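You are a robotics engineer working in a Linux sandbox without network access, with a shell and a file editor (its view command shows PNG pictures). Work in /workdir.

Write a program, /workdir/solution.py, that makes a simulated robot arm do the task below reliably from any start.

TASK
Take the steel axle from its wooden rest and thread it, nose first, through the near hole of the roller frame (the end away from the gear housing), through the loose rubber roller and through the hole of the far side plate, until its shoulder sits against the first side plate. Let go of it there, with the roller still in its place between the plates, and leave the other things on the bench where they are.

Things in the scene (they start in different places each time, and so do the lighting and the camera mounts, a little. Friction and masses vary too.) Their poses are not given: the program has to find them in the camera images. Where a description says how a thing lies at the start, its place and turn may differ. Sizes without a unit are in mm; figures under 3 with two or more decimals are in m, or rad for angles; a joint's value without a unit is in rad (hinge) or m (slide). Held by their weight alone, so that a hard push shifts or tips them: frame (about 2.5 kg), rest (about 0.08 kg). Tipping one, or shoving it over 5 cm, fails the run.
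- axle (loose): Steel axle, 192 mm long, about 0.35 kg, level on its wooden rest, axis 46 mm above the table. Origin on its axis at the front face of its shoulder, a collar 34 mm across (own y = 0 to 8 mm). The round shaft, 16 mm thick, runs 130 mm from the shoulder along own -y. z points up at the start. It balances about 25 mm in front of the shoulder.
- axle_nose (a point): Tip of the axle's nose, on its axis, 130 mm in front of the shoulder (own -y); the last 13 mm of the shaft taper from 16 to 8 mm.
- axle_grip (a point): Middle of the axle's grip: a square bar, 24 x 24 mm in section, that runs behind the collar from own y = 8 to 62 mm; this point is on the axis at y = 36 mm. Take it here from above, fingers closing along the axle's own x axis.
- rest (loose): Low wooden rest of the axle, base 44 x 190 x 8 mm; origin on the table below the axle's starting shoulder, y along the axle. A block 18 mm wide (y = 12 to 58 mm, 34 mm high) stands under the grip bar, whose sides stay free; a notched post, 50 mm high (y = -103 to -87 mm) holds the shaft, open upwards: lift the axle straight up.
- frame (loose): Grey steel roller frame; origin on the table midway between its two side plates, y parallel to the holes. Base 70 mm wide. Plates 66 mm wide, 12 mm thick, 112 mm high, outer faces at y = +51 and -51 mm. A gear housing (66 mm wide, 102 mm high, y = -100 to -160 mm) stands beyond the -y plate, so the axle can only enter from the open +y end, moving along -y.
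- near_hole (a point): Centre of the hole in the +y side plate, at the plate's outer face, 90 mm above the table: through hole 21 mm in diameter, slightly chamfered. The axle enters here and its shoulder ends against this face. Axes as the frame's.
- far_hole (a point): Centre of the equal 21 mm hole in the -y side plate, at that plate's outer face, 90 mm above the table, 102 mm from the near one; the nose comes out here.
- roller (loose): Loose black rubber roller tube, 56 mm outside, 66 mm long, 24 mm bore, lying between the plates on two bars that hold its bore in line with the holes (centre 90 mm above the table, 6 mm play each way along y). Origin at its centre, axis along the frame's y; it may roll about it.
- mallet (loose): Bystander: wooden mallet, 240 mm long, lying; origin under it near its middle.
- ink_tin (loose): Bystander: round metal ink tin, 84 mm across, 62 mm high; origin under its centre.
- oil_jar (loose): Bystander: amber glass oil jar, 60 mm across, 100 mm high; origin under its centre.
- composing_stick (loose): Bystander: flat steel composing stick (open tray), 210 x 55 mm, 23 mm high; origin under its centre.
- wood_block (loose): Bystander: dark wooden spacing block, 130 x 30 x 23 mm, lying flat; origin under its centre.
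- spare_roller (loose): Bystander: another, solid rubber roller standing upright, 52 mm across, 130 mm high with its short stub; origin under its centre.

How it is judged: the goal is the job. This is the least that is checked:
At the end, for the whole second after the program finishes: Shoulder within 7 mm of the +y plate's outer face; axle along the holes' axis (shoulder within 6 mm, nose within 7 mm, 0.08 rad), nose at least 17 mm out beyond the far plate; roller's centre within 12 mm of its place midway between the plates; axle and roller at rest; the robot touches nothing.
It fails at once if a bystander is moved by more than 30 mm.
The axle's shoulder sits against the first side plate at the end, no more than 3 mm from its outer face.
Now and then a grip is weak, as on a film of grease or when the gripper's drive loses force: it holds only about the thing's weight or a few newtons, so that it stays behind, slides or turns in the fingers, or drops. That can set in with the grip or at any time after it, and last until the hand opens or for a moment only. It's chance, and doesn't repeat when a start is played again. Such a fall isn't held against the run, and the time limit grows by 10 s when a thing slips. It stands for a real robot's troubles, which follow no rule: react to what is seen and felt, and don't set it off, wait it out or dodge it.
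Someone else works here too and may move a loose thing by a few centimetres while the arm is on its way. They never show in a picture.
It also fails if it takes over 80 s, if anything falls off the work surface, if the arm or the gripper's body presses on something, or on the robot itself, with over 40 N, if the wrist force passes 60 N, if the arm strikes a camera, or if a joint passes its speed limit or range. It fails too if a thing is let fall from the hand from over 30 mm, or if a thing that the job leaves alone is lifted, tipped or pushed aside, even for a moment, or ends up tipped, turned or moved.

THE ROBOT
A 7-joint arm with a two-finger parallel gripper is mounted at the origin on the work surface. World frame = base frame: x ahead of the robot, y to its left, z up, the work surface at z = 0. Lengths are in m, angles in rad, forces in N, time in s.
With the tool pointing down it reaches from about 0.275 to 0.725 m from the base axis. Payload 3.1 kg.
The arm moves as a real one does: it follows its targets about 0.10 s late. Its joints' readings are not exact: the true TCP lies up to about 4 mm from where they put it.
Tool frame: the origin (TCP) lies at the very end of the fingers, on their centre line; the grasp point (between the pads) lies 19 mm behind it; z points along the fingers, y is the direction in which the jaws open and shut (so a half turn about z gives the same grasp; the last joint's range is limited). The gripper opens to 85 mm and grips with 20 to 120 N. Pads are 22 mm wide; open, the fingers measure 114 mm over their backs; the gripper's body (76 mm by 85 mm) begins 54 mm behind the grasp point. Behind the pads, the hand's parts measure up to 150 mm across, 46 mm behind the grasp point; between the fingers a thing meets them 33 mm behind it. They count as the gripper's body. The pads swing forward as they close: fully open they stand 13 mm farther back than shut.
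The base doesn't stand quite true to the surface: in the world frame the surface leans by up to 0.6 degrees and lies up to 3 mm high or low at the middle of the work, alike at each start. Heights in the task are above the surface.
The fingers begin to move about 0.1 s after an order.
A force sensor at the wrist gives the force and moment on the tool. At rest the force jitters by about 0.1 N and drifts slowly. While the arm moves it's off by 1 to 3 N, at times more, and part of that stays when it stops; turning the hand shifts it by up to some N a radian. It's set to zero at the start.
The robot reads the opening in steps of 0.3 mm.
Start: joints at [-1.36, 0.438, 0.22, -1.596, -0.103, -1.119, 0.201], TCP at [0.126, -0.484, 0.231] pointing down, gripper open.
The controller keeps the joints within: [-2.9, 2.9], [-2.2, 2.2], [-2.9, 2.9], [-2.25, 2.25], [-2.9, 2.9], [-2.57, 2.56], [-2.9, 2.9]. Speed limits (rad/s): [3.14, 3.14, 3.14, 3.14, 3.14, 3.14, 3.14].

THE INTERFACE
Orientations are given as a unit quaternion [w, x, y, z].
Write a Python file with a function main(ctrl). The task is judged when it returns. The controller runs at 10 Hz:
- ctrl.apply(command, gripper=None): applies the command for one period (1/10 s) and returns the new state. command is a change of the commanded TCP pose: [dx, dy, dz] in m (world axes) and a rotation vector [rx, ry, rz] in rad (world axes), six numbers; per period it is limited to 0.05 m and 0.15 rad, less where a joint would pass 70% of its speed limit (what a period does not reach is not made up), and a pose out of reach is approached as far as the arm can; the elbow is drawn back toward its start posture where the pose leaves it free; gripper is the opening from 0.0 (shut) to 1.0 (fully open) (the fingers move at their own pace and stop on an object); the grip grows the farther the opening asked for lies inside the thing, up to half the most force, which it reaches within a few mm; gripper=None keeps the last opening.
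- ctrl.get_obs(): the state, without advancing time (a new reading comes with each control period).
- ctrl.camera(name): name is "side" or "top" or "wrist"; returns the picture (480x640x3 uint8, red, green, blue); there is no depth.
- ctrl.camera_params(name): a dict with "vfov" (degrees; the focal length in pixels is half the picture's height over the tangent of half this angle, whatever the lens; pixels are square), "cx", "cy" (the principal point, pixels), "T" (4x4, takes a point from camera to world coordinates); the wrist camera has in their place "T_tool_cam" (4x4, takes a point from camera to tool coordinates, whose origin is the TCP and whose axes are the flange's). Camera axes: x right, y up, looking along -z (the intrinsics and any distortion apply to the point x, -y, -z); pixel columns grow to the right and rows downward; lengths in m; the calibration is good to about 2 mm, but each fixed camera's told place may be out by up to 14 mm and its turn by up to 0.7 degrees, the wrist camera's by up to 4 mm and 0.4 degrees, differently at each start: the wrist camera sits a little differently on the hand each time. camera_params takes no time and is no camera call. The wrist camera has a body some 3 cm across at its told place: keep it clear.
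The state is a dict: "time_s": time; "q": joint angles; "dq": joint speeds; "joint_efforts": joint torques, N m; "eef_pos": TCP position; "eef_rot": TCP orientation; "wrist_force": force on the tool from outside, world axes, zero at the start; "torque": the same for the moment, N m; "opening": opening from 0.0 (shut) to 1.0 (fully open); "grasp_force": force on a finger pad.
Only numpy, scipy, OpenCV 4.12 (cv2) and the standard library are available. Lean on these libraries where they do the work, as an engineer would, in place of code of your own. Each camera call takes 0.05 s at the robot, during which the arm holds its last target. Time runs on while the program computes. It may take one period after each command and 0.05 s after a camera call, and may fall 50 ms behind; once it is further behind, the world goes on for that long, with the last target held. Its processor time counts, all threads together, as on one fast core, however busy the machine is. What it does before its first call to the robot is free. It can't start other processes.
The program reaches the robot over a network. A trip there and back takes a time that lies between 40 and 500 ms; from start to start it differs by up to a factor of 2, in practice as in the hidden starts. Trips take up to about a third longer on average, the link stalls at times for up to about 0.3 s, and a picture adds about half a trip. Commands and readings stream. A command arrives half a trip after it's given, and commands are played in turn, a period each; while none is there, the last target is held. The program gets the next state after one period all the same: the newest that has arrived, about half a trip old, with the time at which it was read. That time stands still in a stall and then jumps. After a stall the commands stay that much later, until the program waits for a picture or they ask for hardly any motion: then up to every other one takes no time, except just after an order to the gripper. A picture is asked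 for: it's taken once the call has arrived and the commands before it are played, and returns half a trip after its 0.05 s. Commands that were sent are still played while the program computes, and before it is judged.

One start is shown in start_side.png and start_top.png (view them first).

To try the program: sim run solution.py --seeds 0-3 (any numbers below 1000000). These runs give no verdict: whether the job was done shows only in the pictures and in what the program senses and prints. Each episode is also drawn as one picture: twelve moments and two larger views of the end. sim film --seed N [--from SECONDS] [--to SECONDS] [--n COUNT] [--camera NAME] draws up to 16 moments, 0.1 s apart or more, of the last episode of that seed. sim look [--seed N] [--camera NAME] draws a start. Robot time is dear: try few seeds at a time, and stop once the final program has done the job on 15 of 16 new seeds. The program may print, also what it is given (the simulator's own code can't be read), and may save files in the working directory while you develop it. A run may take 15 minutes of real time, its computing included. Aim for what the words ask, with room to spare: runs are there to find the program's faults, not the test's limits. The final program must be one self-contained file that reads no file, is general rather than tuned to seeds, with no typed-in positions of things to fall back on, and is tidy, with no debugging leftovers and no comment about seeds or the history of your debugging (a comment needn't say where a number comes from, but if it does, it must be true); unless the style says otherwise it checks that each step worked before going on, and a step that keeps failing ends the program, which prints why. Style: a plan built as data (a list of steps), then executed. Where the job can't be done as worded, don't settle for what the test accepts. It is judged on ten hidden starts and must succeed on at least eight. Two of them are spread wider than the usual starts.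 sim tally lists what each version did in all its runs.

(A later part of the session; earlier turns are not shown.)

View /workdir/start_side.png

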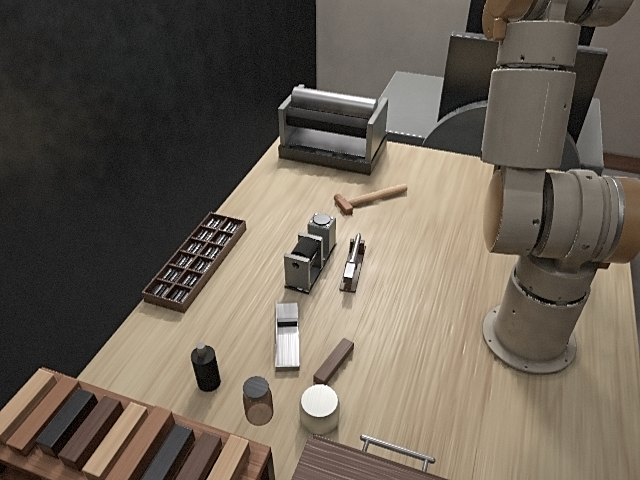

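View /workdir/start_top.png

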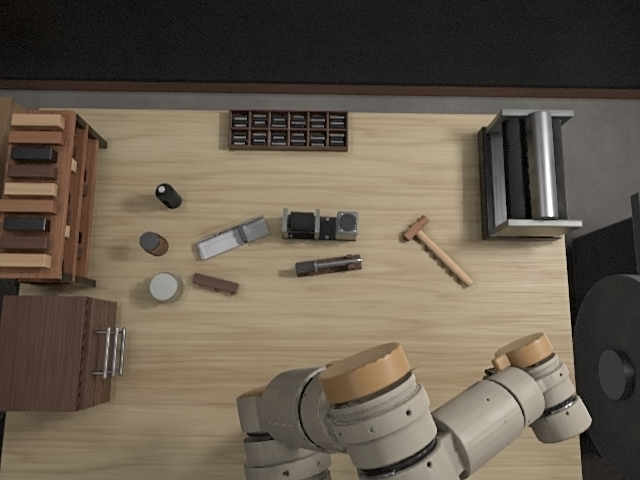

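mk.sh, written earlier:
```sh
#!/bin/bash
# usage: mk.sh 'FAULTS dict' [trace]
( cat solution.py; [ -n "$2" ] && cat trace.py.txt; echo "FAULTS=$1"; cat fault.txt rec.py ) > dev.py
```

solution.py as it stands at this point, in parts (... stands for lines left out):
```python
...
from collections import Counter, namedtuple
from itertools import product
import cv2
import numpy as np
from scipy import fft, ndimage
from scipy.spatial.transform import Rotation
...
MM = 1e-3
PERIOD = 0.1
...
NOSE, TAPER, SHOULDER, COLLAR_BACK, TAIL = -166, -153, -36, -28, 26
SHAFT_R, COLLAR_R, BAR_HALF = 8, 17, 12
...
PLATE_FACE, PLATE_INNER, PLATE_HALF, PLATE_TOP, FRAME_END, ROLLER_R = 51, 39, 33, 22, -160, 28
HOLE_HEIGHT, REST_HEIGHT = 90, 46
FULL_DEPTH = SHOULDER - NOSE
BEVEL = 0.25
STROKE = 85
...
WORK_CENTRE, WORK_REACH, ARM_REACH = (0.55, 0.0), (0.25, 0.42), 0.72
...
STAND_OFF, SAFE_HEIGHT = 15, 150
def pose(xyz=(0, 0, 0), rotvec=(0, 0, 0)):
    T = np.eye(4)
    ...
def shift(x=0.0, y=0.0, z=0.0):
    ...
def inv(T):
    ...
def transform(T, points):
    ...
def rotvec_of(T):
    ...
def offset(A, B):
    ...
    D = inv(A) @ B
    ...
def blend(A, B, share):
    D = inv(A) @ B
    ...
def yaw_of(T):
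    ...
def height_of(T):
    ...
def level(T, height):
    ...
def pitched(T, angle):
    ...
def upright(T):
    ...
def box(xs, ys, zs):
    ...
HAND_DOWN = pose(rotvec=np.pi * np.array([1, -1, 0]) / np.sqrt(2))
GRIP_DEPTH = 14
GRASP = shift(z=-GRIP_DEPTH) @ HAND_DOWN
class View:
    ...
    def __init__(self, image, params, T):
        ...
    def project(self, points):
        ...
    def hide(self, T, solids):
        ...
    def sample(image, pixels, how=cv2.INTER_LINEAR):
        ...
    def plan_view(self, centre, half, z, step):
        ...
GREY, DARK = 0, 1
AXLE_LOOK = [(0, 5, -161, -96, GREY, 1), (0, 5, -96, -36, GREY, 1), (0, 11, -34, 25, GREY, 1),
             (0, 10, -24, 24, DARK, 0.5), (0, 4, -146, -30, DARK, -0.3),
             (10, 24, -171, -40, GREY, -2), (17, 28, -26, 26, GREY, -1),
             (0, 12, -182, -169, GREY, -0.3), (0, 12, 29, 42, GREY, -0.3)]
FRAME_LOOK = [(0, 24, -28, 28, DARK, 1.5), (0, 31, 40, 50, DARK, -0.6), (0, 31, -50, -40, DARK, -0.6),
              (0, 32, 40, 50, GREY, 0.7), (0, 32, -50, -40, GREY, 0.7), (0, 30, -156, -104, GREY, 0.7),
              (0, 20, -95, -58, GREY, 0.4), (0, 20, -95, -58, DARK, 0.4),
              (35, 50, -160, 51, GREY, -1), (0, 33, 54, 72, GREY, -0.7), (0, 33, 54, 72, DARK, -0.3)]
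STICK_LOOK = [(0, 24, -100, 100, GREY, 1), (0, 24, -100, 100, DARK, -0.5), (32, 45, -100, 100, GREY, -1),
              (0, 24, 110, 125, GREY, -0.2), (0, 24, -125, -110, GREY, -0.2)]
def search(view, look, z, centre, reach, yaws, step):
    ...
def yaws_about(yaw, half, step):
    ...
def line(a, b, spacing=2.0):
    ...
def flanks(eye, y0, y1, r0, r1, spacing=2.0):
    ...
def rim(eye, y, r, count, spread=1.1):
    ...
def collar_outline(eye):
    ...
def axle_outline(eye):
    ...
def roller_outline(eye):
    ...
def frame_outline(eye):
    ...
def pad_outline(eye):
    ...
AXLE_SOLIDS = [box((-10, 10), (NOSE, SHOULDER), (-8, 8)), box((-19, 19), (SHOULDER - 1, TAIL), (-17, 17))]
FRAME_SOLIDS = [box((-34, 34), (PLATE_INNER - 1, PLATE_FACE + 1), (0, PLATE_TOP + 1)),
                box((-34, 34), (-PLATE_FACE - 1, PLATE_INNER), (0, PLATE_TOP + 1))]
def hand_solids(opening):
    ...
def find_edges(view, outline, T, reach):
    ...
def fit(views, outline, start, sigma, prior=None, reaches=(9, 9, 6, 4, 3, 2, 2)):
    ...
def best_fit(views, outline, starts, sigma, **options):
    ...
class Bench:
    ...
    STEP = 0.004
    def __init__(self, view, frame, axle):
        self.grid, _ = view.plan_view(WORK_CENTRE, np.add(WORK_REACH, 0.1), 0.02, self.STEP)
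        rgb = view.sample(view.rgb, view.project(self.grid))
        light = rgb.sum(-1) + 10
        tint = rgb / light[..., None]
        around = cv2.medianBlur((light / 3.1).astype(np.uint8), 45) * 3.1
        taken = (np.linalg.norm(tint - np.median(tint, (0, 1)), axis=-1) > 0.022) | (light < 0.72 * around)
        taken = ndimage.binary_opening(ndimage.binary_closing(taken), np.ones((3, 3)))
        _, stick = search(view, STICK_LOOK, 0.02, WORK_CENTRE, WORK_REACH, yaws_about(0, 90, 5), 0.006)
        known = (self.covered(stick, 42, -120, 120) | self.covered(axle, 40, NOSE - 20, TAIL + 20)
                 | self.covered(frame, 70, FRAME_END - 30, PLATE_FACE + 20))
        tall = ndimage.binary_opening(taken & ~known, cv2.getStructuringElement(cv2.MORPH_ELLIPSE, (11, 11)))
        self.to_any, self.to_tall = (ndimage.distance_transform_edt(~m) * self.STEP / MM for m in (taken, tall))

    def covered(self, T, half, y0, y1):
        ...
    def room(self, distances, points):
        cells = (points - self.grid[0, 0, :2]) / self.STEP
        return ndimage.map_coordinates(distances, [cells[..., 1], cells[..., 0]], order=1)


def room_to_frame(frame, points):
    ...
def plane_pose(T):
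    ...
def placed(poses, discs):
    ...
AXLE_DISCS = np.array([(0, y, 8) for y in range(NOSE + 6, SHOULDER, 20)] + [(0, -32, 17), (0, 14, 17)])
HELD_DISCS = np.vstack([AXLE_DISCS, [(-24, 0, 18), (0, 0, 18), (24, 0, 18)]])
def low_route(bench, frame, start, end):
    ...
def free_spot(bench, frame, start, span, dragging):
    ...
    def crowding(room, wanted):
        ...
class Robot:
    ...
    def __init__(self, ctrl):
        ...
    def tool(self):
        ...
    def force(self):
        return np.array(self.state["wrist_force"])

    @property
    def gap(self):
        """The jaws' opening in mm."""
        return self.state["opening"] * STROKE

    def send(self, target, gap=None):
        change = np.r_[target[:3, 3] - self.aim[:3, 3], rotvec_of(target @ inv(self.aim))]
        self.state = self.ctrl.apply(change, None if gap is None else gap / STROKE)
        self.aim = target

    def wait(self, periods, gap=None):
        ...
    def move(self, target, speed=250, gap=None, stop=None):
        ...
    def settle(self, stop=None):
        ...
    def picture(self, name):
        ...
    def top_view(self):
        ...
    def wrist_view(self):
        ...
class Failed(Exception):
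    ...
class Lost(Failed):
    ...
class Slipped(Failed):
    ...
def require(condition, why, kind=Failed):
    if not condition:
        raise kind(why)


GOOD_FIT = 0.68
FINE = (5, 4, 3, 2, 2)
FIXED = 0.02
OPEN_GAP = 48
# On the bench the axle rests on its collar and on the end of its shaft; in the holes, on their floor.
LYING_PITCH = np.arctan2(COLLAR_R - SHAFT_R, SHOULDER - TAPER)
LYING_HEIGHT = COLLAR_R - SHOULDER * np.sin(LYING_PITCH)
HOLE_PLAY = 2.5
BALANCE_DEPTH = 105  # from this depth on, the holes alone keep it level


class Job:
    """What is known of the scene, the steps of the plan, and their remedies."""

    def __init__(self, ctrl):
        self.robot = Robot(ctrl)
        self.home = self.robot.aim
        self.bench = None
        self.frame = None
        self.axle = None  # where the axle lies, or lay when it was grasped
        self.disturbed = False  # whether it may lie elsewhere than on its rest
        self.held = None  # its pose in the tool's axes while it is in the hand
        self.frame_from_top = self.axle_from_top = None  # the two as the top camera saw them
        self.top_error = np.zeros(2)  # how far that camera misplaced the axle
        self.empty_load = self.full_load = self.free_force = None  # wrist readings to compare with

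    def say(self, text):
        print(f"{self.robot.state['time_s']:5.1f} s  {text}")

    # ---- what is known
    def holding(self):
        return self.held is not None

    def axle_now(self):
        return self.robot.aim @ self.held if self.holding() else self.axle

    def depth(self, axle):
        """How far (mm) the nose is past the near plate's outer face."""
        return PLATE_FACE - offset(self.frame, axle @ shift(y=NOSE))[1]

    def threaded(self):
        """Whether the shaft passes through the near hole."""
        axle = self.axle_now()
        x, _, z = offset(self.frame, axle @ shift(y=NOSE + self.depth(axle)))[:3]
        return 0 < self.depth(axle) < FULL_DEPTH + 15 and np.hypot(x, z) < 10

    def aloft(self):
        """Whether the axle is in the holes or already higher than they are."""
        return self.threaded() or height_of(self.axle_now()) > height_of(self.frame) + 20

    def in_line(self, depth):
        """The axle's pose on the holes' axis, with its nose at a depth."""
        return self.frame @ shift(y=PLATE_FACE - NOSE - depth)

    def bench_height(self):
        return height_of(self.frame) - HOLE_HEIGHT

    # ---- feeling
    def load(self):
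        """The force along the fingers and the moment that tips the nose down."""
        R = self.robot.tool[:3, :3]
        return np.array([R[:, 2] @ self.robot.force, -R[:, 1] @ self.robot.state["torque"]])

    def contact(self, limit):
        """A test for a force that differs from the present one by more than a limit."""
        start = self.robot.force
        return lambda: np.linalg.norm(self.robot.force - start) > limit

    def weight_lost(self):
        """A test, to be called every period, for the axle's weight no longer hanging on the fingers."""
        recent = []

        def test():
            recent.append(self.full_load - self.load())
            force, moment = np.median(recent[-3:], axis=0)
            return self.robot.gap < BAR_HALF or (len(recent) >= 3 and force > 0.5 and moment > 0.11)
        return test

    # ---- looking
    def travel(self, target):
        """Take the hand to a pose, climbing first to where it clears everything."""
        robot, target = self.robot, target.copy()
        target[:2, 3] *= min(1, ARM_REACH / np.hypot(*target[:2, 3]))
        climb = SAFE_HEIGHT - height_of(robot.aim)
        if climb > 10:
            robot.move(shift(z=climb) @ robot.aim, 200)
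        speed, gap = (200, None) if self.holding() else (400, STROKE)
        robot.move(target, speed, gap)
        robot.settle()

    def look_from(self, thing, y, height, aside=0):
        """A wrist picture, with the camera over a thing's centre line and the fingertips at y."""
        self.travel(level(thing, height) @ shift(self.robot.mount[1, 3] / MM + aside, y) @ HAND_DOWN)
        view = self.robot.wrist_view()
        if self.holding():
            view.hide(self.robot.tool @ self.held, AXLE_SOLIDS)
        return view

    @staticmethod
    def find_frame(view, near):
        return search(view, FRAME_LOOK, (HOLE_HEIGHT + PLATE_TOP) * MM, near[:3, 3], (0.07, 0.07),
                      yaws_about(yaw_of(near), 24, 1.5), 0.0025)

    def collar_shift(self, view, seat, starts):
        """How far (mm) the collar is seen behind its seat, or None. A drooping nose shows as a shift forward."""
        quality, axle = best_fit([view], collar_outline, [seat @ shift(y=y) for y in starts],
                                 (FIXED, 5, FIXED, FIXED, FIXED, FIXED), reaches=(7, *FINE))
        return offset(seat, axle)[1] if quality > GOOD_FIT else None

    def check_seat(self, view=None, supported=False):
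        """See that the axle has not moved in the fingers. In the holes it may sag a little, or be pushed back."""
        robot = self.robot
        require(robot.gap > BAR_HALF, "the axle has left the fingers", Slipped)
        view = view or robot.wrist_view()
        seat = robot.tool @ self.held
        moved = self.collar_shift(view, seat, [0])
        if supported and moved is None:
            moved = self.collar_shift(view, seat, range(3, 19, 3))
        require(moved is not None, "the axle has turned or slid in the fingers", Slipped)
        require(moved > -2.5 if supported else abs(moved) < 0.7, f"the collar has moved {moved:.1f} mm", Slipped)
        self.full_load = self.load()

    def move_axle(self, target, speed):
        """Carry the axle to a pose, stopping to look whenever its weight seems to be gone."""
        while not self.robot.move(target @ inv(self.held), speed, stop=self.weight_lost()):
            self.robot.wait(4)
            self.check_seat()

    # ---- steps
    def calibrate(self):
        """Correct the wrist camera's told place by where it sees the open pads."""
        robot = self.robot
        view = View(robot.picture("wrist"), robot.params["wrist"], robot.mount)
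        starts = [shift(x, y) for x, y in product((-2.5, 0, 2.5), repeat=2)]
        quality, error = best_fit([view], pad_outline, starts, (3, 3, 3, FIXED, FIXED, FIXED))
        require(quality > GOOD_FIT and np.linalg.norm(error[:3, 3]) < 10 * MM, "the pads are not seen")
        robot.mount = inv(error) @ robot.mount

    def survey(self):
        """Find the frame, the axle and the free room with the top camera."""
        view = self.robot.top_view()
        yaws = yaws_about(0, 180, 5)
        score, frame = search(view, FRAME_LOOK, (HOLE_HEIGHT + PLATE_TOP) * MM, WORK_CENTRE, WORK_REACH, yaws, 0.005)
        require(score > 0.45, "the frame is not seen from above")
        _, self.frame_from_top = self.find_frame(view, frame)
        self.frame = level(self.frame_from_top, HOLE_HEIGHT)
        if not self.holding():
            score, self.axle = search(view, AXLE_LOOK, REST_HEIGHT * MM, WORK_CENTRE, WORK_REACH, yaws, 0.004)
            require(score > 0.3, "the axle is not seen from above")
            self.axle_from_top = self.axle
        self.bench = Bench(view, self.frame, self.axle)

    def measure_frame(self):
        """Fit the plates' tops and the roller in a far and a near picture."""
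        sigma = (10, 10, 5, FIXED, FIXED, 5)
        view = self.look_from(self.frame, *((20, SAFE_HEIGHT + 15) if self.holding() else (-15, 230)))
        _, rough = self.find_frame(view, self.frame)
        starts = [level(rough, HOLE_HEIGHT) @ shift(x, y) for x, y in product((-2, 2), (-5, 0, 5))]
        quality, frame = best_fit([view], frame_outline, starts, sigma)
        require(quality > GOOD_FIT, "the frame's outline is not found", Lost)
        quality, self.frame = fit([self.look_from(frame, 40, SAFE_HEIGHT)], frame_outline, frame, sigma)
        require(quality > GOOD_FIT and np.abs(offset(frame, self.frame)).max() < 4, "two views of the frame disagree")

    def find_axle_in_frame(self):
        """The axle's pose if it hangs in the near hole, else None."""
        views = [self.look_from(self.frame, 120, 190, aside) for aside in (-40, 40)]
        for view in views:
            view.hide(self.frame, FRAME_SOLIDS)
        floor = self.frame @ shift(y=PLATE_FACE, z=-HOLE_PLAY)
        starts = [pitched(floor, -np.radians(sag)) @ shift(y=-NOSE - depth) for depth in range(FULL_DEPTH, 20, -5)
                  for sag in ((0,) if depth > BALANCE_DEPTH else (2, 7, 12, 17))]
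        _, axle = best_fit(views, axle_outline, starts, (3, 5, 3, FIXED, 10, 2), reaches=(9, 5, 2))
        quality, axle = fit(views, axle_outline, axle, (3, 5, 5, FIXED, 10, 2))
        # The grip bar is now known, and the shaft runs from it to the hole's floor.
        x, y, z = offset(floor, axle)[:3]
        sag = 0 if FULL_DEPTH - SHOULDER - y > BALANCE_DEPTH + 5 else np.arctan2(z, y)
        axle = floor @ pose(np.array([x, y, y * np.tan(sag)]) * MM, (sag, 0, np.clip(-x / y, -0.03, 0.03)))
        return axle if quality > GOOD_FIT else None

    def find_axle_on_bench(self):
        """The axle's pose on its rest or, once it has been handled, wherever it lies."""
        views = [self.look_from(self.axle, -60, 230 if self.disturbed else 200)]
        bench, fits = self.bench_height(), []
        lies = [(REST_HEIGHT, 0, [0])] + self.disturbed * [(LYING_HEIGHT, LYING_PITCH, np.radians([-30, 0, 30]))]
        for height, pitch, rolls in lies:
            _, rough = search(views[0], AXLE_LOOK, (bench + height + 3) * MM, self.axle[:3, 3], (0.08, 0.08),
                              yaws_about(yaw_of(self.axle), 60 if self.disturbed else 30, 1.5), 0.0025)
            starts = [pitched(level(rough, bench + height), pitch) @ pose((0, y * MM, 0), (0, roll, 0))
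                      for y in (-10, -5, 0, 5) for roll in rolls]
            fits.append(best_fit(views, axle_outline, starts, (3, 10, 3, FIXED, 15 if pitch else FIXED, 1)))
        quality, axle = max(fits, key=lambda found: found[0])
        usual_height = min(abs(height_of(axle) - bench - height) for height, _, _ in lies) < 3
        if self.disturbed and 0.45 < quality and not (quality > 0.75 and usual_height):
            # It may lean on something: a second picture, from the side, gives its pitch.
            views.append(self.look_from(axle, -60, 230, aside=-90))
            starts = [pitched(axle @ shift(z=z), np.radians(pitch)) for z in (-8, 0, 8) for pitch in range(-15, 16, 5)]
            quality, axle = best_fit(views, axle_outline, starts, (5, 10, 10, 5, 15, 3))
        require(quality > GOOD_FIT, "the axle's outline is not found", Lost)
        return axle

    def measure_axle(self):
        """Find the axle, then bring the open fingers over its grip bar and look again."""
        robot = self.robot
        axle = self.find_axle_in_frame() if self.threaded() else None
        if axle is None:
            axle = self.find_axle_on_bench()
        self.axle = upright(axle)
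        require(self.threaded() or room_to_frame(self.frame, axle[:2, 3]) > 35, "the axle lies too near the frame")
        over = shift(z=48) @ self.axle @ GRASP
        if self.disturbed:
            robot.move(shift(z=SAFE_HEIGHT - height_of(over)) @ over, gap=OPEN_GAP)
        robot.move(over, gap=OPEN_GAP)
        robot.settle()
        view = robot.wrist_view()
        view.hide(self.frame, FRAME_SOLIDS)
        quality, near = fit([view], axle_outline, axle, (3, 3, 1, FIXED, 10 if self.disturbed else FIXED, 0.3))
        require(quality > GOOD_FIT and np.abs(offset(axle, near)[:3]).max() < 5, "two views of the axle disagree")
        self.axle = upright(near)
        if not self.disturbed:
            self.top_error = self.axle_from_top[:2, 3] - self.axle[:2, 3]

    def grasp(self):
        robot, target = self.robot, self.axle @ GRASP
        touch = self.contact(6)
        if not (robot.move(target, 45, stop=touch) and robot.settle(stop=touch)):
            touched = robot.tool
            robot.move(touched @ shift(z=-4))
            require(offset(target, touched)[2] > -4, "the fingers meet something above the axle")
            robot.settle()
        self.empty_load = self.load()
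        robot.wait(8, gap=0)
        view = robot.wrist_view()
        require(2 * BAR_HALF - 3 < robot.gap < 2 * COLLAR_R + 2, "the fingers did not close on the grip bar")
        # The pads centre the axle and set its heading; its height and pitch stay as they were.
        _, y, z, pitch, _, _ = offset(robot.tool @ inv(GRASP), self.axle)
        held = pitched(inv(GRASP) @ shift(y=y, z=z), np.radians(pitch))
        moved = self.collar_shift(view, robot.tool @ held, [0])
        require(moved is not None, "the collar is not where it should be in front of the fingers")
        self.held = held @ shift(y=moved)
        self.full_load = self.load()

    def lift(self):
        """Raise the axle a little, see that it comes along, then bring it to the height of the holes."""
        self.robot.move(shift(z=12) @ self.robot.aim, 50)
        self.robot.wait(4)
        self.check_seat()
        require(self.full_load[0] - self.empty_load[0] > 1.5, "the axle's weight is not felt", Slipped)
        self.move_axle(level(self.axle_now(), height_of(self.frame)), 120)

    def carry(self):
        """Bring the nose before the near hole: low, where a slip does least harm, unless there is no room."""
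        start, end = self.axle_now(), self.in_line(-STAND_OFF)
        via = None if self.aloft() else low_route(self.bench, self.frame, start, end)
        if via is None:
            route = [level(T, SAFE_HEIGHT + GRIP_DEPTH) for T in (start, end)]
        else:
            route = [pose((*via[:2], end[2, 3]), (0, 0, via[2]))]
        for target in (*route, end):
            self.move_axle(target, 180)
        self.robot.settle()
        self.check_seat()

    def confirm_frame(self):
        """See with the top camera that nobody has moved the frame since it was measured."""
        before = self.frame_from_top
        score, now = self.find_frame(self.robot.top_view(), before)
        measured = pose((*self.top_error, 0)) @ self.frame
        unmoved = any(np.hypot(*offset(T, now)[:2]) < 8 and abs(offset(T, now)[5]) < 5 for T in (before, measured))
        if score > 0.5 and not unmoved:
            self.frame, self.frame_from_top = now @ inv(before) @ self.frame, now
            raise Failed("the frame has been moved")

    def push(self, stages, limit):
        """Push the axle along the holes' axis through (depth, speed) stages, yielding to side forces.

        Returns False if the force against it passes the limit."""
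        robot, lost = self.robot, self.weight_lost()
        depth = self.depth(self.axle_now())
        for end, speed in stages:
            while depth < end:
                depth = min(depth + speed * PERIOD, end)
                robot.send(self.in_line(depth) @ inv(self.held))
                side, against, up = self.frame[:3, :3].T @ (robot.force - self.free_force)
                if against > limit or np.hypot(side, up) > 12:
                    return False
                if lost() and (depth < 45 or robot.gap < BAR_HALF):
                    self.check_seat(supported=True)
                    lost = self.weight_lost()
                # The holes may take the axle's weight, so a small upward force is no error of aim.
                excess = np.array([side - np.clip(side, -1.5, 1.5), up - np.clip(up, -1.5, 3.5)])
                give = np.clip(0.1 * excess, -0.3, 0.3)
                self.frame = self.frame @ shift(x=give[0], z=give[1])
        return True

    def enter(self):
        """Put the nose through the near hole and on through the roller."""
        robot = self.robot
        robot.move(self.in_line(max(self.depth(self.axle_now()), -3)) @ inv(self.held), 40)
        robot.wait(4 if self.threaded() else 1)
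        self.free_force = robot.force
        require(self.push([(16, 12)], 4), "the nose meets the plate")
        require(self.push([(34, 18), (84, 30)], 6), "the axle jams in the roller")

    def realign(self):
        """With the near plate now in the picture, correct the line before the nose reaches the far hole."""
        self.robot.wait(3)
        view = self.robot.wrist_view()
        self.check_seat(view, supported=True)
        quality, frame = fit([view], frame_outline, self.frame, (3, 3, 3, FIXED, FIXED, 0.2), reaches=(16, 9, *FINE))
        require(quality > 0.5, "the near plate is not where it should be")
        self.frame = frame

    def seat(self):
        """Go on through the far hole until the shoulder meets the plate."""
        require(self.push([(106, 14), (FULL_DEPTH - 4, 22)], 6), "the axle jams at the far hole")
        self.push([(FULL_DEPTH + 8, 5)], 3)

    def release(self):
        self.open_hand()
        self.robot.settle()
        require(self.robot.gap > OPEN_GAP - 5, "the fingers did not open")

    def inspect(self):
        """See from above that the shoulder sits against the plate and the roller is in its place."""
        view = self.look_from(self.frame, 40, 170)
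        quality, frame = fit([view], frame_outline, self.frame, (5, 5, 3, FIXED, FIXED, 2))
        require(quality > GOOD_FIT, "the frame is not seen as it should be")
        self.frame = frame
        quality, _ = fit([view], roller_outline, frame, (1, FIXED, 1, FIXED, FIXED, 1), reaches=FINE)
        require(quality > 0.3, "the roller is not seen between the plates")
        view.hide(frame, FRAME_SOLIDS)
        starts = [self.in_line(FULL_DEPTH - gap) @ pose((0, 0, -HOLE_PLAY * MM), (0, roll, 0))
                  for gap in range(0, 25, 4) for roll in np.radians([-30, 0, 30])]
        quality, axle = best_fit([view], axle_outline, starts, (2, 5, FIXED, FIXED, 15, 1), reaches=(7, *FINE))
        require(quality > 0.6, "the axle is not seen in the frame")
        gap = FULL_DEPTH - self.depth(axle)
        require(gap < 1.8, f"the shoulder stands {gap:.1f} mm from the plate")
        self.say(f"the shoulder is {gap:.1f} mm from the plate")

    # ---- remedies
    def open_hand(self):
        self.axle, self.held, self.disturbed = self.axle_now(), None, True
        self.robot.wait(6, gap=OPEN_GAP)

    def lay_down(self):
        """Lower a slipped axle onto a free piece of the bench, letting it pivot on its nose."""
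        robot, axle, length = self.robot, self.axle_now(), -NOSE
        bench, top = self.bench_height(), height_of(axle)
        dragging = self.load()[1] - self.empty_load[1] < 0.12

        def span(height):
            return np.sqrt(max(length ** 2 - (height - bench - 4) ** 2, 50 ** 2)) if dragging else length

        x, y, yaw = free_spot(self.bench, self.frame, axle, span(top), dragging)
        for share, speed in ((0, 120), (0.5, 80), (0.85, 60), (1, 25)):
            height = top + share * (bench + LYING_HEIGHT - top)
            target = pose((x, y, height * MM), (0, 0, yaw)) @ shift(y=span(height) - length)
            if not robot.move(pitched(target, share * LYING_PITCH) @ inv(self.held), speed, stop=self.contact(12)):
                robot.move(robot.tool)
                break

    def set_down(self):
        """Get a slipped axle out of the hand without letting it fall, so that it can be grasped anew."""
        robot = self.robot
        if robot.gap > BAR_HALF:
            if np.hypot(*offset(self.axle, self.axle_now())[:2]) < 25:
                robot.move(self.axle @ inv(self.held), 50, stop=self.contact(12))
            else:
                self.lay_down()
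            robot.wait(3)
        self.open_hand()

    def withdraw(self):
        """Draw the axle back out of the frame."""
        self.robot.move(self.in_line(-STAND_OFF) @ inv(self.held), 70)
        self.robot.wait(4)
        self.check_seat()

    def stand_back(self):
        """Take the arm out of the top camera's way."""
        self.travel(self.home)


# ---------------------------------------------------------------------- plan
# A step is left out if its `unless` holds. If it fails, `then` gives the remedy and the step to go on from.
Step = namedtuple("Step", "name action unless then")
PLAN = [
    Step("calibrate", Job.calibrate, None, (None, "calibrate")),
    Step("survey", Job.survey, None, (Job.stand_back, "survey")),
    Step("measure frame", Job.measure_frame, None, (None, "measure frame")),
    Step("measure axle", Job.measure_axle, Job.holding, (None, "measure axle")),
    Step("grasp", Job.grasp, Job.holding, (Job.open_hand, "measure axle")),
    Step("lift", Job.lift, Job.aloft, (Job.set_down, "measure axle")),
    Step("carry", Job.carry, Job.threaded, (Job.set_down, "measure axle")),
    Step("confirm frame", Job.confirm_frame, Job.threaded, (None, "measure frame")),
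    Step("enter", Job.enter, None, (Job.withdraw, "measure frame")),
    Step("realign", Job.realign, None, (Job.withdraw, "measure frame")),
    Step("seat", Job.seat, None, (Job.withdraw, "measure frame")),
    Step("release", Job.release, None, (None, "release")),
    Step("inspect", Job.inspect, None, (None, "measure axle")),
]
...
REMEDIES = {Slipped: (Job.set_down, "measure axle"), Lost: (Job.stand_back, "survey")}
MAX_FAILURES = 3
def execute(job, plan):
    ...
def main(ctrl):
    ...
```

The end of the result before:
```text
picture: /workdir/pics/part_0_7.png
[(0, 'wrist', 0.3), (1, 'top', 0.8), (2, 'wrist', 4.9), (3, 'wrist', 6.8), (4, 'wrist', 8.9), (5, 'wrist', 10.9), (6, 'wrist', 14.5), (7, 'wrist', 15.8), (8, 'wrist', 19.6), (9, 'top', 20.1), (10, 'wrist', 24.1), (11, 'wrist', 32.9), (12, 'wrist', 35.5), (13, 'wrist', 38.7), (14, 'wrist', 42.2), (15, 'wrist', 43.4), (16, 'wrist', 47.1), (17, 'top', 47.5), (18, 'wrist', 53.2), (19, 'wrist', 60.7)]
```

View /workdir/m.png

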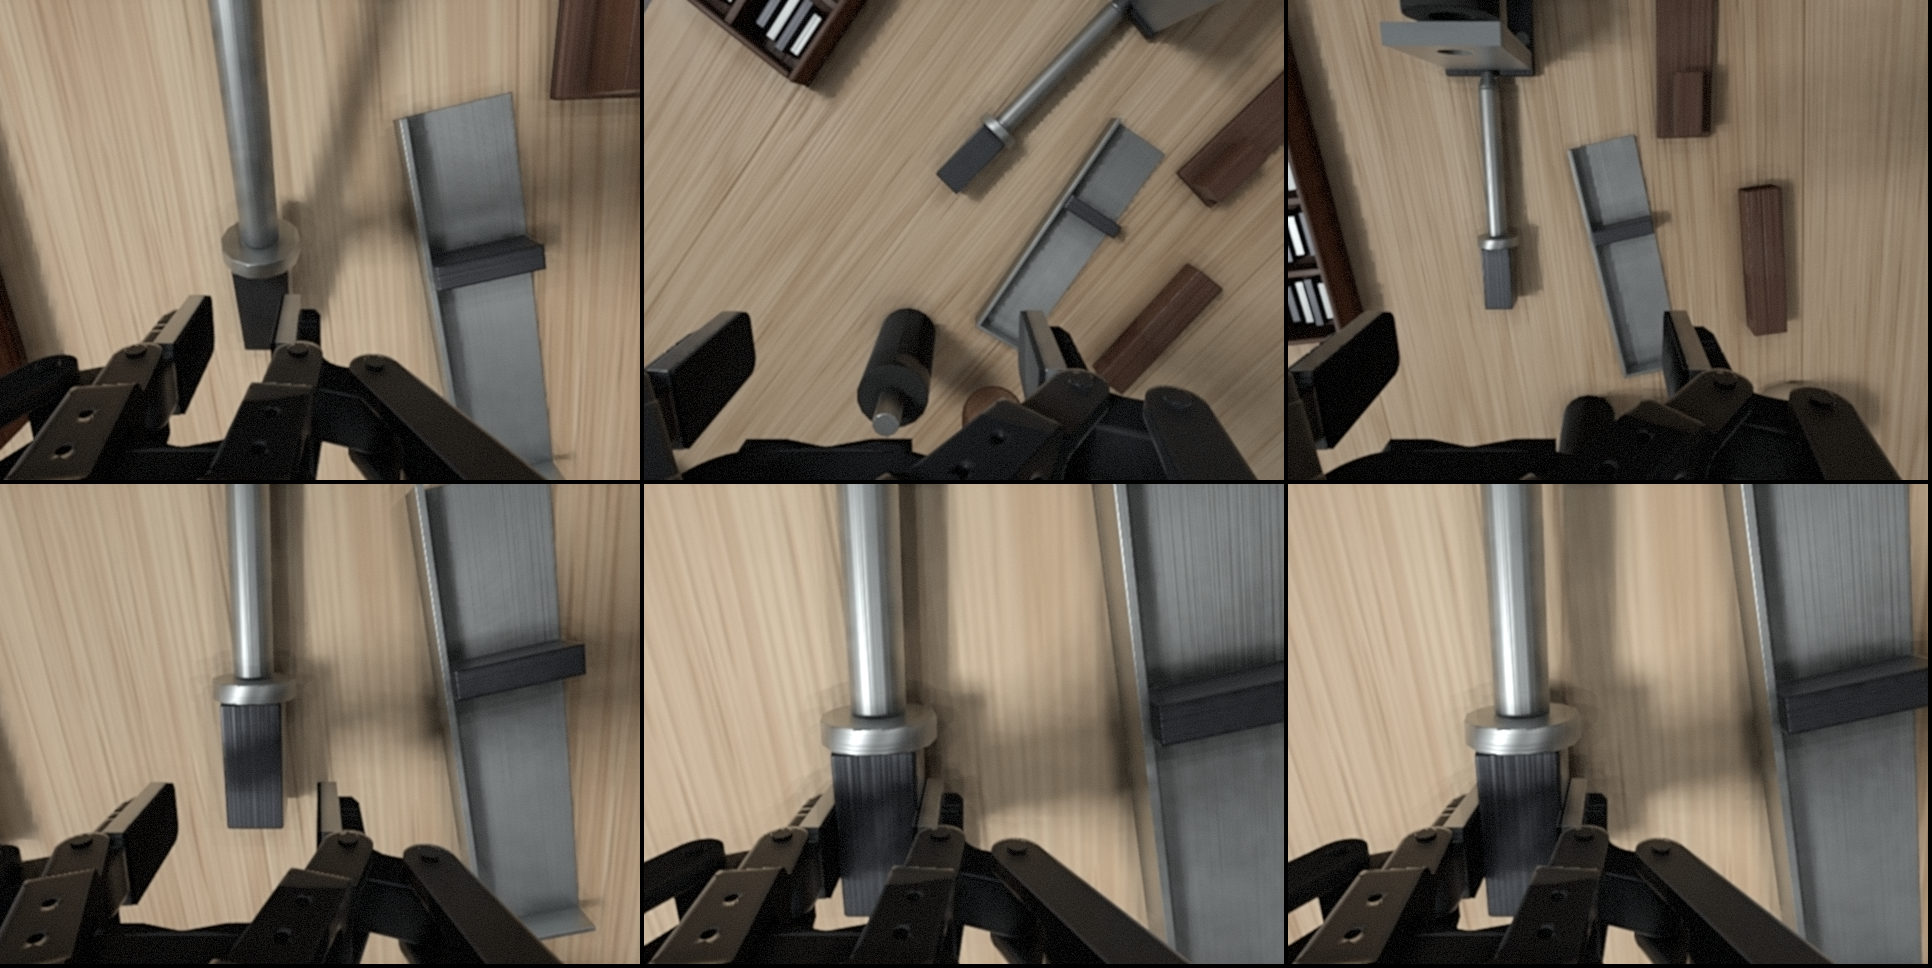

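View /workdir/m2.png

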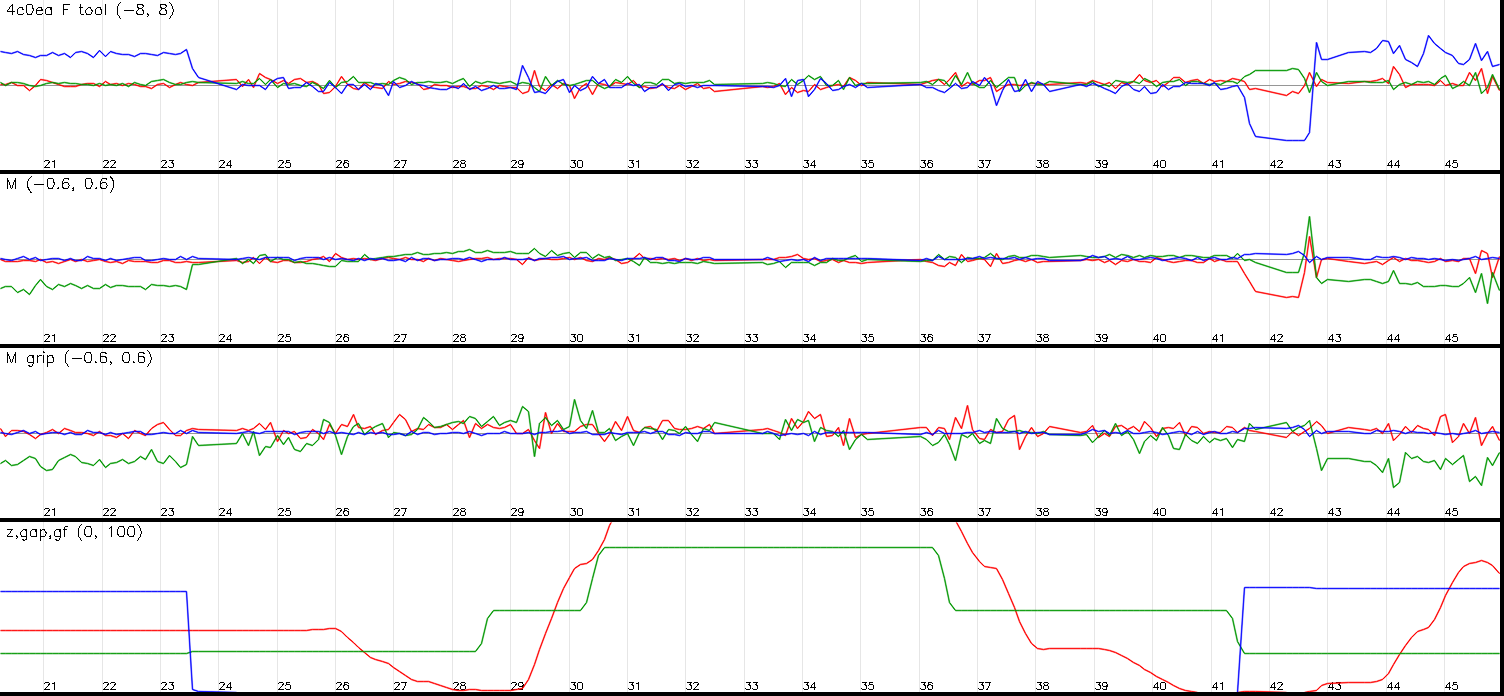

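```bash
cd /workdir; python3 - <<'E'
s=open('solution.py').read()
def rep(a,b,n=1):
    global s
    assert s.count(a)>=1,a
    s=s.replace(a,b)
def between(a,b,new):
    global s
    i=s.index(a); j=s.index(b,i); s=s[:i]+new+s[j:]
rep("OPEN_GAP = 48","OPEN_GAP = 42")
rep('''        self.grid, _ = view.plan_view(WORK''','''        self.error = np.zeros(2)  # how far the top camera misplaces things
        self.grid, _ = view.plan_view(WORK''')
rep("cells = (points - self.grid[0, 0, :2])","cells = (points + self.error - self.grid[0, 0, :2])")
rep('''        self.top_error = np.zeros(2)  # how far that camera misplaced the axle
''','''        self.top_score = None  # how well the frame matched then, with nothing in the way
''')
rep("_, self.frame_from_top = self.find_frame(view, frame)","self.top_score, self.frame_from_top = self.find_frame(view, frame)")
rep('''    def send(self''','''    @property
    def grips(self):
        """Whether the pads press on something as thick as the grip bar."""
        return self.gap > BAR_HALF and self.state["grasp_force"] > 0.2

    def send(self''')
rep("return self.robot.gap < BAR_HALF or (len","return not self.robot.grips or (len")
rep('require(robot.gap > BAR_HALF, "the axle has left','require(robot.grips, "the axle has left')
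rep("(depth < 45 or robot.gap < BAR_HALF)","(depth < 45 or not robot.grips)")
between("    def move_axle(","    # ---- steps",'''    def move_axle(self, target, speed):
        """Carry the axle to a pose, stopping to look whenever its weight seems to be gone."""
        for _ in range(6):
            if self.robot.move(target @ inv(self.held), speed, stop=self.weight_lost()):
                return
            self.robot.wait(4)
            self.check_seat()
        raise Slipped("the axle's weight comes and goes")

''')
between("    def find_axle_in_frame(","    def grasp(",'''    def find_axle_in_frame(self):
        """The axle's pose if it hangs in the near hole, else None."""
        views = [self.look_from(self.frame, 110, 190, aside) for aside in (-45, 25)]
        for view in views:
            view.hide(self.frame, FRAME_SOLIDS)
        floor = self.frame @ shift(y=PLATE_FACE, z=-HOLE_PLAY)
        starts = [pitched(floor, -np.radians(sag)) @ shift(y=-NOSE - depth) for depth in range(FULL_DEPTH, 20, -6)
                  for sag in ((0,) if depth > BALANCE_DEPTH else (2, 7, 12, 17))]
        _, axle = best_fit(views, axle_outline, starts, (3, 5, 3, FIXED, 10, 2), reaches=(9, 5, 2))
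        quality, axle = fit(views, axle_outline, axle, (3, 5, 5, FIXED, 10, 2))
        # The grip bar is now known, and the shaft runs from it over the hole's floor.
        x, y, z, _, roll, _ = offset(floor, axle)
        depth = -NOSE - np.hypot(y, z)
        if quality < GOOD_FIT or depth < 15:
            return None
        sag = 0 if depth > BALANCE_DEPTH + 5 else np.arctan2(z, y)
        axle = floor @ pose(np.array([x, y, y * np.tan(sag)]) * MM, (sag, 0, np.clip(-x / y, -0.03, 0.03)))
        return axle @ pose(rotvec=(0, np.radians(roll), 0))

    def find_lying_axle(self, view, height, pitch, rolls):
        """The best fit of the axle at a height above the bench; a fit that strays from that height counts less."""
        height += self.bench_height()
        _, rough = search(view, AXLE_LOOK, (height + 3) * MM, self.axle[:3, 3], (0.08, 0.08),
                          yaws_about(yaw_of(self.axle), 60 if self.disturbed else 30, 1.5), 0.0025)
        starts = [pitched(level(rough, height), pitch) @ pose((0, y * MM, 0), (0, np.radians(roll), 0))
                  for y in (-10, -5, 0, 5) for roll in rolls]
        quality, axle = best_fit([view], axle_outline, starts, (3, 10, 3, FIXED, 10 if self.disturbed else FIXED, 1))
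        return quality - 0.04 * max(abs(height_of(axle) - height) - 3, 0), axle

    def find_axle_on_bench(self):
        """The axle's pose on its rest or, once it has been handled, wherever it lies."""
        view = self.look_from(self.axle, -60, 220 if self.disturbed else 200)
        quality, axle = self.find_lying_axle(view, REST_HEIGHT, 0, [0, -30, 30] if self.disturbed else [0])
        if self.disturbed:
            rival, lying = self.find_lying_axle(view, LYING_HEIGHT, LYING_PITCH, [0, -30, 30])
            if quality < max(rival, 0.8):
                # It may lean on something: a second picture, from one side, gives its pitch.
                axle = lying if rival > quality else axle
                views = [view, self.look_from(axle, -60, 220, aside=-90)]
                starts = [pitched(axle @ shift(y=y, z=z), np.radians(pitch))
                          for y, z, pitch in product((-4, 4), (-8, 0, 8), range(-16, 17, 4))]
                _, axle = best_fit(views, axle_outline, starts, (5, 10, 10, 5, 15, 3), reaches=(9, 5, 2))
                quality, axle = fit(views, axle_outline, axle, (5, 10, 10, 5, 15, 3), reaches=FINE)
                excess = np.arcsin(axle[2, 1]) - LYING_PITCH
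                if abs(excess) < np.radians(1.2):
                    axle = pitched(axle, -excess)
        require(quality > GOOD_FIT, "the axle's outline is not found", Lost)
        return axle

    def grasp_pose(self):
        """The hand on the grip bar, leaning away from the frame if that stands near."""
        sides = placed(plane_pose(self.axle), np.array([(x, y) for x in (-70, 70) for y in (-15, 15)]))
        left, right = room_to_frame(self.frame, sides).reshape(2, 2).min(1)
        lean = 0 if self.threaded() or min(left, right) > 4 else 0.15 * np.sign(right - left)
        return self.axle @ pose(rotvec=(0, lean, 0)) @ GRASP

    def measure_axle(self):
        """Find the axle, then bring the open fingers over its grip bar and look again."""
        robot, axle = self.robot, None
        if self.threaded():
            axle, self.axle = self.find_axle_in_frame(), self.in_line(-10)
        if axle is None:
            axle = self.find_axle_on_bench()
        self.axle = upright(axle)
        require(self.threaded() or room_to_frame(self.frame, axle[:2, 3]) > 30, "the axle lies too near the frame")
        over = self.grasp_pose() @ shift(z=-48)
        if self.disturbed:
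            robot.move(shift(z=SAFE_HEIGHT - height_of(over)) @ over, gap=OPEN_GAP)
        robot.move(over, gap=OPEN_GAP)
        robot.settle()
        view = robot.wrist_view()
        view.hide(self.frame, FRAME_SOLIDS)
        quality, near = fit([view], axle_outline, axle, (3, 3, 1, FIXED, 10 if self.disturbed else FIXED, 0.3))
        require(quality > GOOD_FIT and np.abs(offset(axle, near)[:3]).max() < 6, "two views of the axle disagree")
        self.axle = upright(near)
        errors = [(self.axle_from_top - self.axle)[:2, 3], (self.frame_from_top - self.frame)[:2, 3]]
        self.bench.error = min(errors, key=np.linalg.norm)

''')
rep("robot, target = self.robot, self.axle @ GRASP","robot, target = self.robot, self.grasp_pose()")
between("    def confirm_frame(","    def push(",'''    def confirm_frame(self):
        """If the top camera sees the frame past the arm, check that nobody has moved it."""
        before = self.frame_from_top
        score, now = self.find_frame(self.robot.top_view(), before)
        moved = offset(before, now)
        if score > 0.8 * self.top_score and (np.hypot(*moved[:2]) > 8 or abs(moved[5]) > 5):
            self.frame, self.frame_from_top = now @ inv(before) @ self.frame, now
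            raise Failed("the frame has been moved")

''')
between("    def set_down(","    def stand_back(",'''    def back_out(self):
        self.robot.move(self.in_line(-STAND_OFF) @ inv(self.held), 70)
        self.robot.wait(4)

    def withdraw(self):
        """Draw the axle out of the frame for another try."""
        self.back_out()
        self.check_seat()

    def set_down(self):
        """Get a slipped axle out of the hand without letting it fall, so that it can be grasped anew."""
        robot, slipped_at = self.robot, self.axle_now()
        robot.wait(3)
        if self.threaded() and self.depth(slipped_at) > BALANCE_DEPTH + 18:
            return self.open_hand()
        if self.threaded() and robot.grips:
            self.back_out()
        if not robot.grips:
            self.open_hand()
            self.axle = slipped_at
            return
        if np.hypot(*offset(self.axle, self.axle_now())[:2]) < 25:
            robot.move(self.axle @ inv(self.held), 50, stop=self.contact(12))
        else:
            self.lay_down()
        robot.wait(3)
        self.open_hand()

''')
rep('''    Step("grasp", Job''','''    Step("watch frame", Job.confirm_frame, Job.aloft, (None, "measure frame")),
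    Step("grasp", Job''')
open('solution.py','w').write(s)
E
sed -i 's/if job.n%5==0: print/if job.n in (6,20): print/' fault.txt
./mk.sh "{'f4aba':('lift',10,'weak',23.8),'1f075':('confirm frame',0,'weak',23.8),'31e9d':('confirm frame',44,'drop'),'ee6f4':('lift',8,'drop')}" 1; for s in 0 4-6; do sim run dev.py --seeds $s | cut -c1-150 | awk '/FAULT sets/{p=1} /^seed/{p=0;print} /peaks/{print} p'; done
```

```text
seed 0: ran (75.63 s, 3.25 s of it while the program computed)
  peaks (forces smoothed over 0.04 s; joint_speed as a share of its limit): {'wrist_N': 42.19, 'joint_speed': 0.38}
     15.8 s  FAULT sets in
     16.6 s  carry: the axle has left the fingers
            search 9 0.76 [534.54  12.92  43.98   0.     0.    -6.19]
            best axle_outline 0.68 [530.66   5.28  40.28   2.03  29.58  -4.42] d [-3.04  1.98 -0.7   0.44 29.64  1.63]
            search 9 0.90 [534.54  17.92  17.74   0.     0.    -6.19]
            best axle_outline 0.93 [533.4   14.24  12.03   5.41  17.39  -5.07] d [-0.73  6.01 -2.41  0.1  17.67  0.39]
            best axle_outline 0.72 [532.42  15.19  13.09   6.39  22.92  -4.34] d [-1.33  2.37  9.64 16.62  5.48  1.35]
            fit axle_outline 0.72 [532.41  15.03  13.14   6.55  22.73  -4.28] d [-0.01 -0.16  0.06  0.16 -0.18  0.1 ]
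            fit axle_outline 0.93 [531.19  14.97  13.64   5.4   22.17  -4.12] d [-1.31 -0.13 -0.    0.   -0.6  -0.04]
     25.2 s  measure axle: done
            search 11 0.81 [ 502.5 -220.   112.     0.     0.   -11.5]
     25.5 s  watch frame: done
            best collar_outline 1.00 [530.9   15.34  13.66   4.47  -0.16  -5.08] d [-0.    0.34 -0.    0.    0.   -0.  ]
     28.8 s  grasp: done
            best collar_outline 1.00 [530.89  15.34  25.42   4.48  -0.15  -4.98] d [-0.  -0.9  0.   0.  -0.  -0. ]
     29.9 s  lift: the collar has moved -0.9 mm
            search 9 0.77 [536.19  19.97  43.98   0.     0.    -6.57]
            best axle_outline 0.71 [530.21   6.08  39.83   2.16  28.09  -4.37] d [-4.36 -4.49 -1.15  0.55 28.16  2.06]
            search 9 0.90 [536.19  17.47  17.74   0.     0.    -6.57]
            best axle_outline 0.96 [533.96  14.83  12.5    5.01  14.43  -5.2 ] d [-1.92  6.96 -2.01 -0.2  14.72  0.76]
            best axle_outline 0.97 [534.09  15.12  12.64   4.31  14.13  -5.35] d [ 0.07  1.89  9.01 15.34 -0.31 -0.27]
            fit axle_outline 0.97 [534.03  15.12  12.76   4.42  14.31  -5.31] d [-0.08  0.01  0.1   0.09  0.19  0.05]
            fit axle_outline 0.93 [531.97  14.54  13.31   5.48  20.62  -4.55] d [-2.08 -0.75  0.1  -0.    6.37  0.57]
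     39.4 s  measure axle: done
            search 11 0.81 [ 502.5 -220.   112.     0.     0.   -11.5]
     39.8 s  watch frame: done
            best collar_outline 0.97 [531.28  14.77  13.33   4.55  -0.14  -5.45] d [ 0.    0.16  0.   -0.    0.    0.  ]
     43.0 s  grasp: done
            best collar_outline 0.83 [531.67  13.53  25.37   4.54  -0.19  -5.35] d [-0. -2. -0.  0. -0. -0.]
     44.1 s  lift: the collar has moved -2.0 mm
            search 9 0.76 [536.97  19.54  43.98   0.     0.    -5.44]
            best axle_outline 0.81 [536.12  10.58  25.21  -0.1   -2.3   -4.69] d [  0.     1.   -15.77   0.01  -2.3    0.75]
            search 9 0.88 [536.97  19.54  17.74   0.     0.    -5.44]
            best axle_outline 0.96 [536.41  15.96  13.56   4.36  -1.02  -5.45] d [-0.22  6.31 -0.91 -0.   -0.81  0.02]
            best axle_outline 0.94 [536.43  16.25  13.9    4.12  -0.63  -5.44] d [-0.    1.85  9.19 15.74  0.38  0.05]
            fit axle_outline 0.94 [536.43  16.24  13.9    4.14  -0.56  -5.43] d [-0.   -0.01  0.    0.02  0.07  0.  ]
            fit axle_outline 0.92 [535.04  15.51  14.08   4.34  -1.45  -5.45] d [-1.32 -0.85  0.25  0.   -0.87  0.02]
     53.7 s  measure axle: done
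            search 11 0.81 [ 502.5 -220.   112.     0.     0.   -11.5]
     54.1 s  watch frame: done
            best collar_outline 0.97 [534.64  15.35  14.06   4.4   -0.19  -5.31] d [ 0.   -0.19  0.   -0.    0.    0.  ]
     57.4 s  grasp: done
            best collar_outline 0.87 [534.76  16.4   25.93   4.46  -0.18  -5.31] d [ 0.   -0.12  0.   -0.   -0.    0.  ]
     59.3 s  lift: done
            best collar_outline 0.93 [550.2    5.29  84.14  -0.     0.07 -10.72] d [ 0.   -0.16  0.   -0.    0.    0.  ]
     60.7 s  carry: done
            search 11 0.82 [ 502.5 -220.   112.     0.     0.   -11.5]
     61.1 s  confirm frame: done
     66.0 s  enter: done
            best collar_outline 0.97 [531.57 -91.45  84.84   0.04   0.02 -10.66] d [ 0.   -0.18  0.   -0.    0.    0.  ]
            fit frame_outline 0.93 [ 506.77 -222.01   85.41    0.     -0.    -10.74] d [-0.46  0.29  0.43  0.   -0.   -0.05]
     66.6 s  realign: done
     70.5 s  seat: done
     71.6 s  release: done
            fit frame_outline 0.97 [ 507.64 -222.21   85.07    0.     -0.    -10.62] d [ 0.9  -0.04 -0.34  0.   -0.    0.12]
            fit roller_outline 1.00 [ 507.79 -222.24   83.87    0.     -0.    -10.71] d [ 0.15 -0.   -1.2  -0.   -0.   -0.09]
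            best axle_outline 0.93 [ 523.85 -136.38   82.57    0.09    0.96  -10.49] d [ 0.1   0.35 -0.06  0.03 30.97  0.12]
     73.8 s  the shoulder is 0.3 mm from the plate
     73.8 s  inspect: done
seed 0 drawn, picture: /workdir/pics/film_18_0.png
seed 4: ran (34.18 s, 0.98 s of it while the program computed)
  peaks (forces smoothed over 0.04 s; joint_speed as a share of its limit): {'wrist_N': 8.67, 'joint_speed': 0.42}
     16.8 s  FAULT sets in
              gf 58.7 gap 24.21 g 23.90
            best collar_outline 0.97 [494.33 197.43  85.39   0.06   0.02  -9.05] d [-0.   -0.34  0.    0.   -0.   -0.  ]
     18.8 s  carry: done
            search 11 0.85 [440.  -35.  112.    0.    0.  -11.5]
     19.2 s  confirm frame: done
              gf 58.7 gap 24.21 g 23.90
            best collar_outline 1.00 [489.22 159.4   85.6    0.02  -0.01  -9.12] d [-0.   -0.82 -0.    0.    0.   -0.  ]
     24.6 s  enter: done
            best collar_outline 1.00 [479.21  97.52  85.59   0.04  -0.01  -9.13] d [-0.   -0.95  0.    0.    0.   -0.  ]
            fit frame_outline 1.00 [457.86 -33.15  85.07   0.    -0.    -9.18] d [-0.23 -0.54 -0.45 -0.   -0.   -0.05]
     25.2 s  realign: done
     29.1 s  seat: done
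     30.2 s  release: done
            fit frame_outline 0.97 [457.89 -33.43  85.37   0.    -0.    -8.91] d [ 0.07 -0.27  0.29  0.   -0.    0.27]
            fit roller_outline 1.00 [458.15 -33.48  84.35   0.    -0.    -9.23] d [ 0.27 -0.   -1.02 -0.    0.   -0.32]
            best axle_outline 0.99 [472.05  52.39  82.93  -0.35  -5.2   -9.12] d [ 0.63 -0.02 -0.29 -0.   24.8  -0.22]
     32.5 s  the shoulder is -0.0 mm from the plate
     32.5 s  inspect: done
seed 5: ran (60.32 s, 1.41 s of it while the program computed)
  peaks (forces smoothed over 0.04 s; joint_speed as a share of its limit): {'wrist_N': 8.52, 'joint_speed': 0.36}
     20.1 s  FAULT sets in
              gf 4.3 gap 23.70 g 23.90
            best collar_outline 0.20 [642.41 214.93  86.79   0.02  -0.02  -4.84] d [-0.   0.5 -0.   0.  -0.  -0. ]
            best collar_outline 0.10 [642.52 216.14  86.79   0.02  -0.02  -4.84] d [ 0.   -1.28 -0.   -0.   -0.    0.  ]
     21.3 s  enter: the axle has turned or slid in the fingers
              gf 4.4 gap 23.70 g 23.90
            search 9 0.76 [480.76 180.62  45.38   0.     0.    55.2 ]
            best axle_outline 0.82 [482.35 181.99  27.34   3.55  -6.2   54.12] d [  2.03   9.48 -15.04   0.26  -6.87  -1.02]
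            search 9 0.84 [473.26 185.62  19.14   0.     0.    55.2 ]
            best axle_outline 0.95 [476.73 183.51  13.87   2.13   5.92  55.48] d [ 0.25  5.79 -1.96  0.06  4.1   0.17]
            best axle_outline 0.96 [476.95 183.31  14.32   1.06   7.89  55.58] d [-0.07  1.26  9.17 15.96  2.15  0.34]
            fit axle_outline 0.93 [477.01 183.23  14.57   1.24   7.65  55.57] d [-0.06 -0.07  0.26  0.04 -0.29  0.01]
            fit axle_outline 0.97 [476.   183.23  13.29   0.44   9.01  55.69] d [-0.43  0.73 -1.39 -0.    1.51  0.08]
     35.5 s  measure axle: done
            search 11 0.81 [610.   -7.5 112.    0.    0.   -5. ]
     35.8 s  watch frame: done
            best collar_outline 0.87 [475.69 183.06  13.3    4.04   2.17  55.47] d [-0.    0.16  0.    0.    0.   -0.  ]
     39.1 s  grasp: done
            best collar_outline 0.90 [475.74 183.35  25.26   4.02   2.17  55.53] d [-0.   -0.07  0.    0.   -0.   -0.  ]
     41.0 s  lift: done
            best collar_outline 0.93 [643.34 230.03  86.34   0.03   0.    -4.8 ] d [ 0.   -0.16  0.   -0.   -0.    0.  ]
     45.4 s  carry: done
            search 11 0.82 [610.   -7.5 112.    0.    0.   -6.5]
     45.8 s  confirm frame: done
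     50.8 s  enter: done
            best collar_outline 0.93 [635.11 131.14  86.41   0.01  -0.01  -4.82] d [ 0.   -0.16  0.   -0.   -0.    0.  ]
            fit frame_outline 0.87 [623.16  -1.56  86.37   0.    -0.    -4.87] d [-0.72 -0.73 -0.01  0.   -0.   -0.08]
     51.4 s  realign: done
     55.4 s  seat: done
     56.5 s  release: done
            fit frame_outline 0.93 [623.81  -1.83  86.23   0.    -0.    -4.76] d [ 0.66 -0.21 -0.15  0.   -0.    0.12]
            fit roller_outline 1.00 [623.87  -1.83  85.56   0.    -0.    -4.85] d [ 0.06 -0.   -0.67  0.   -0.   -0.1 ]
            best axle_outline 0.97 [630.67  84.83  83.73   0.    -0.    -4.48] d [-0.3  -0.07  0.17  0.07 30.    0.27]
     58.7 s  the shoulder is -0.1 mm from the plate
     58.7 s  inspect: done
seed 6: ran (48.73 s, 1.3 s of it while the program computed)
  peaks (forces smoothed over 0.04 s; joint_speed as a share of its limit): {'wrist_N': 7.9, 'joint_speed': 0.38}
     24.0 s  FAULT sets in
     24.4 s  enter: the axle has left the fingers
            best axle_outline 0.85 [477.8   21.61  47.32 -17.21 -11.32  -4.86] d [  7.39  66.55 -35.87 -16.96 -11.69  -2.4 ]
            fit axle_outline 0.86 [477.97  21.51  47.46 -17.25 -12.35  -4.86] d [ 0.2  -0.12  0.06 -0.   -1.02 -0.15]
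            fit axle_outline 0.82 [475.16  19.82  48.64 -19.35  -6.12  -3.87] d [-2.49 -2.18  1.09  0.    6.25 -0.79]
     32.4 s  measure axle: done
            best collar_outline 0.73 [475.25  21.23  48.15 -19.07   0.84  -5.07] d [-0.   1.5 -0.   0.   0.  -0. ]
     35.8 s  grasp: done
     38.7 s  enter: done
            best collar_outline 1.00 [469.26   0.01  85.62   0.     0.04  -2.67] d [-0.    0.09 -0.    0.    0.   -0.  ]
            fit frame_outline 0.95 [ 462.47 -132.56   85.79    0.     -0.     -2.62] d [-1.23 -1.14  0.1   0.   -0.   -0.13]
     39.4 s  realign: done
     43.6 s  seat: done
     44.7 s  release: done
            fit frame_outline 0.90 [ 463.33 -133.2    85.59    0.     -0.     -2.65] d [ 0.89 -0.6  -0.2   0.   -0.   -0.03]
            fit roller_outline 1.00 [ 463.67 -133.21   84.17    0.     -0.     -2.74] d [ 0.34 -0.   -1.42 -0.    0.   -0.09]
            best axle_outline 1.00 [467.87 -46.16  83.12   0.03  -2.19  -2.97] d [ 0.45  0.16 -0.24 -0.   27.82 -0.33]
     47.1 s  the shoulder is 0.2 mm from the plate
     47.1 s  inspect: done
seed 4 drawn, picture: /workdir/pics/film_21_4.png
seed 5 drawn, picture: /workdir/pics/film_21_5.png
seed 6 drawn, picture: /workdir/pics/film_21_6.png
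```

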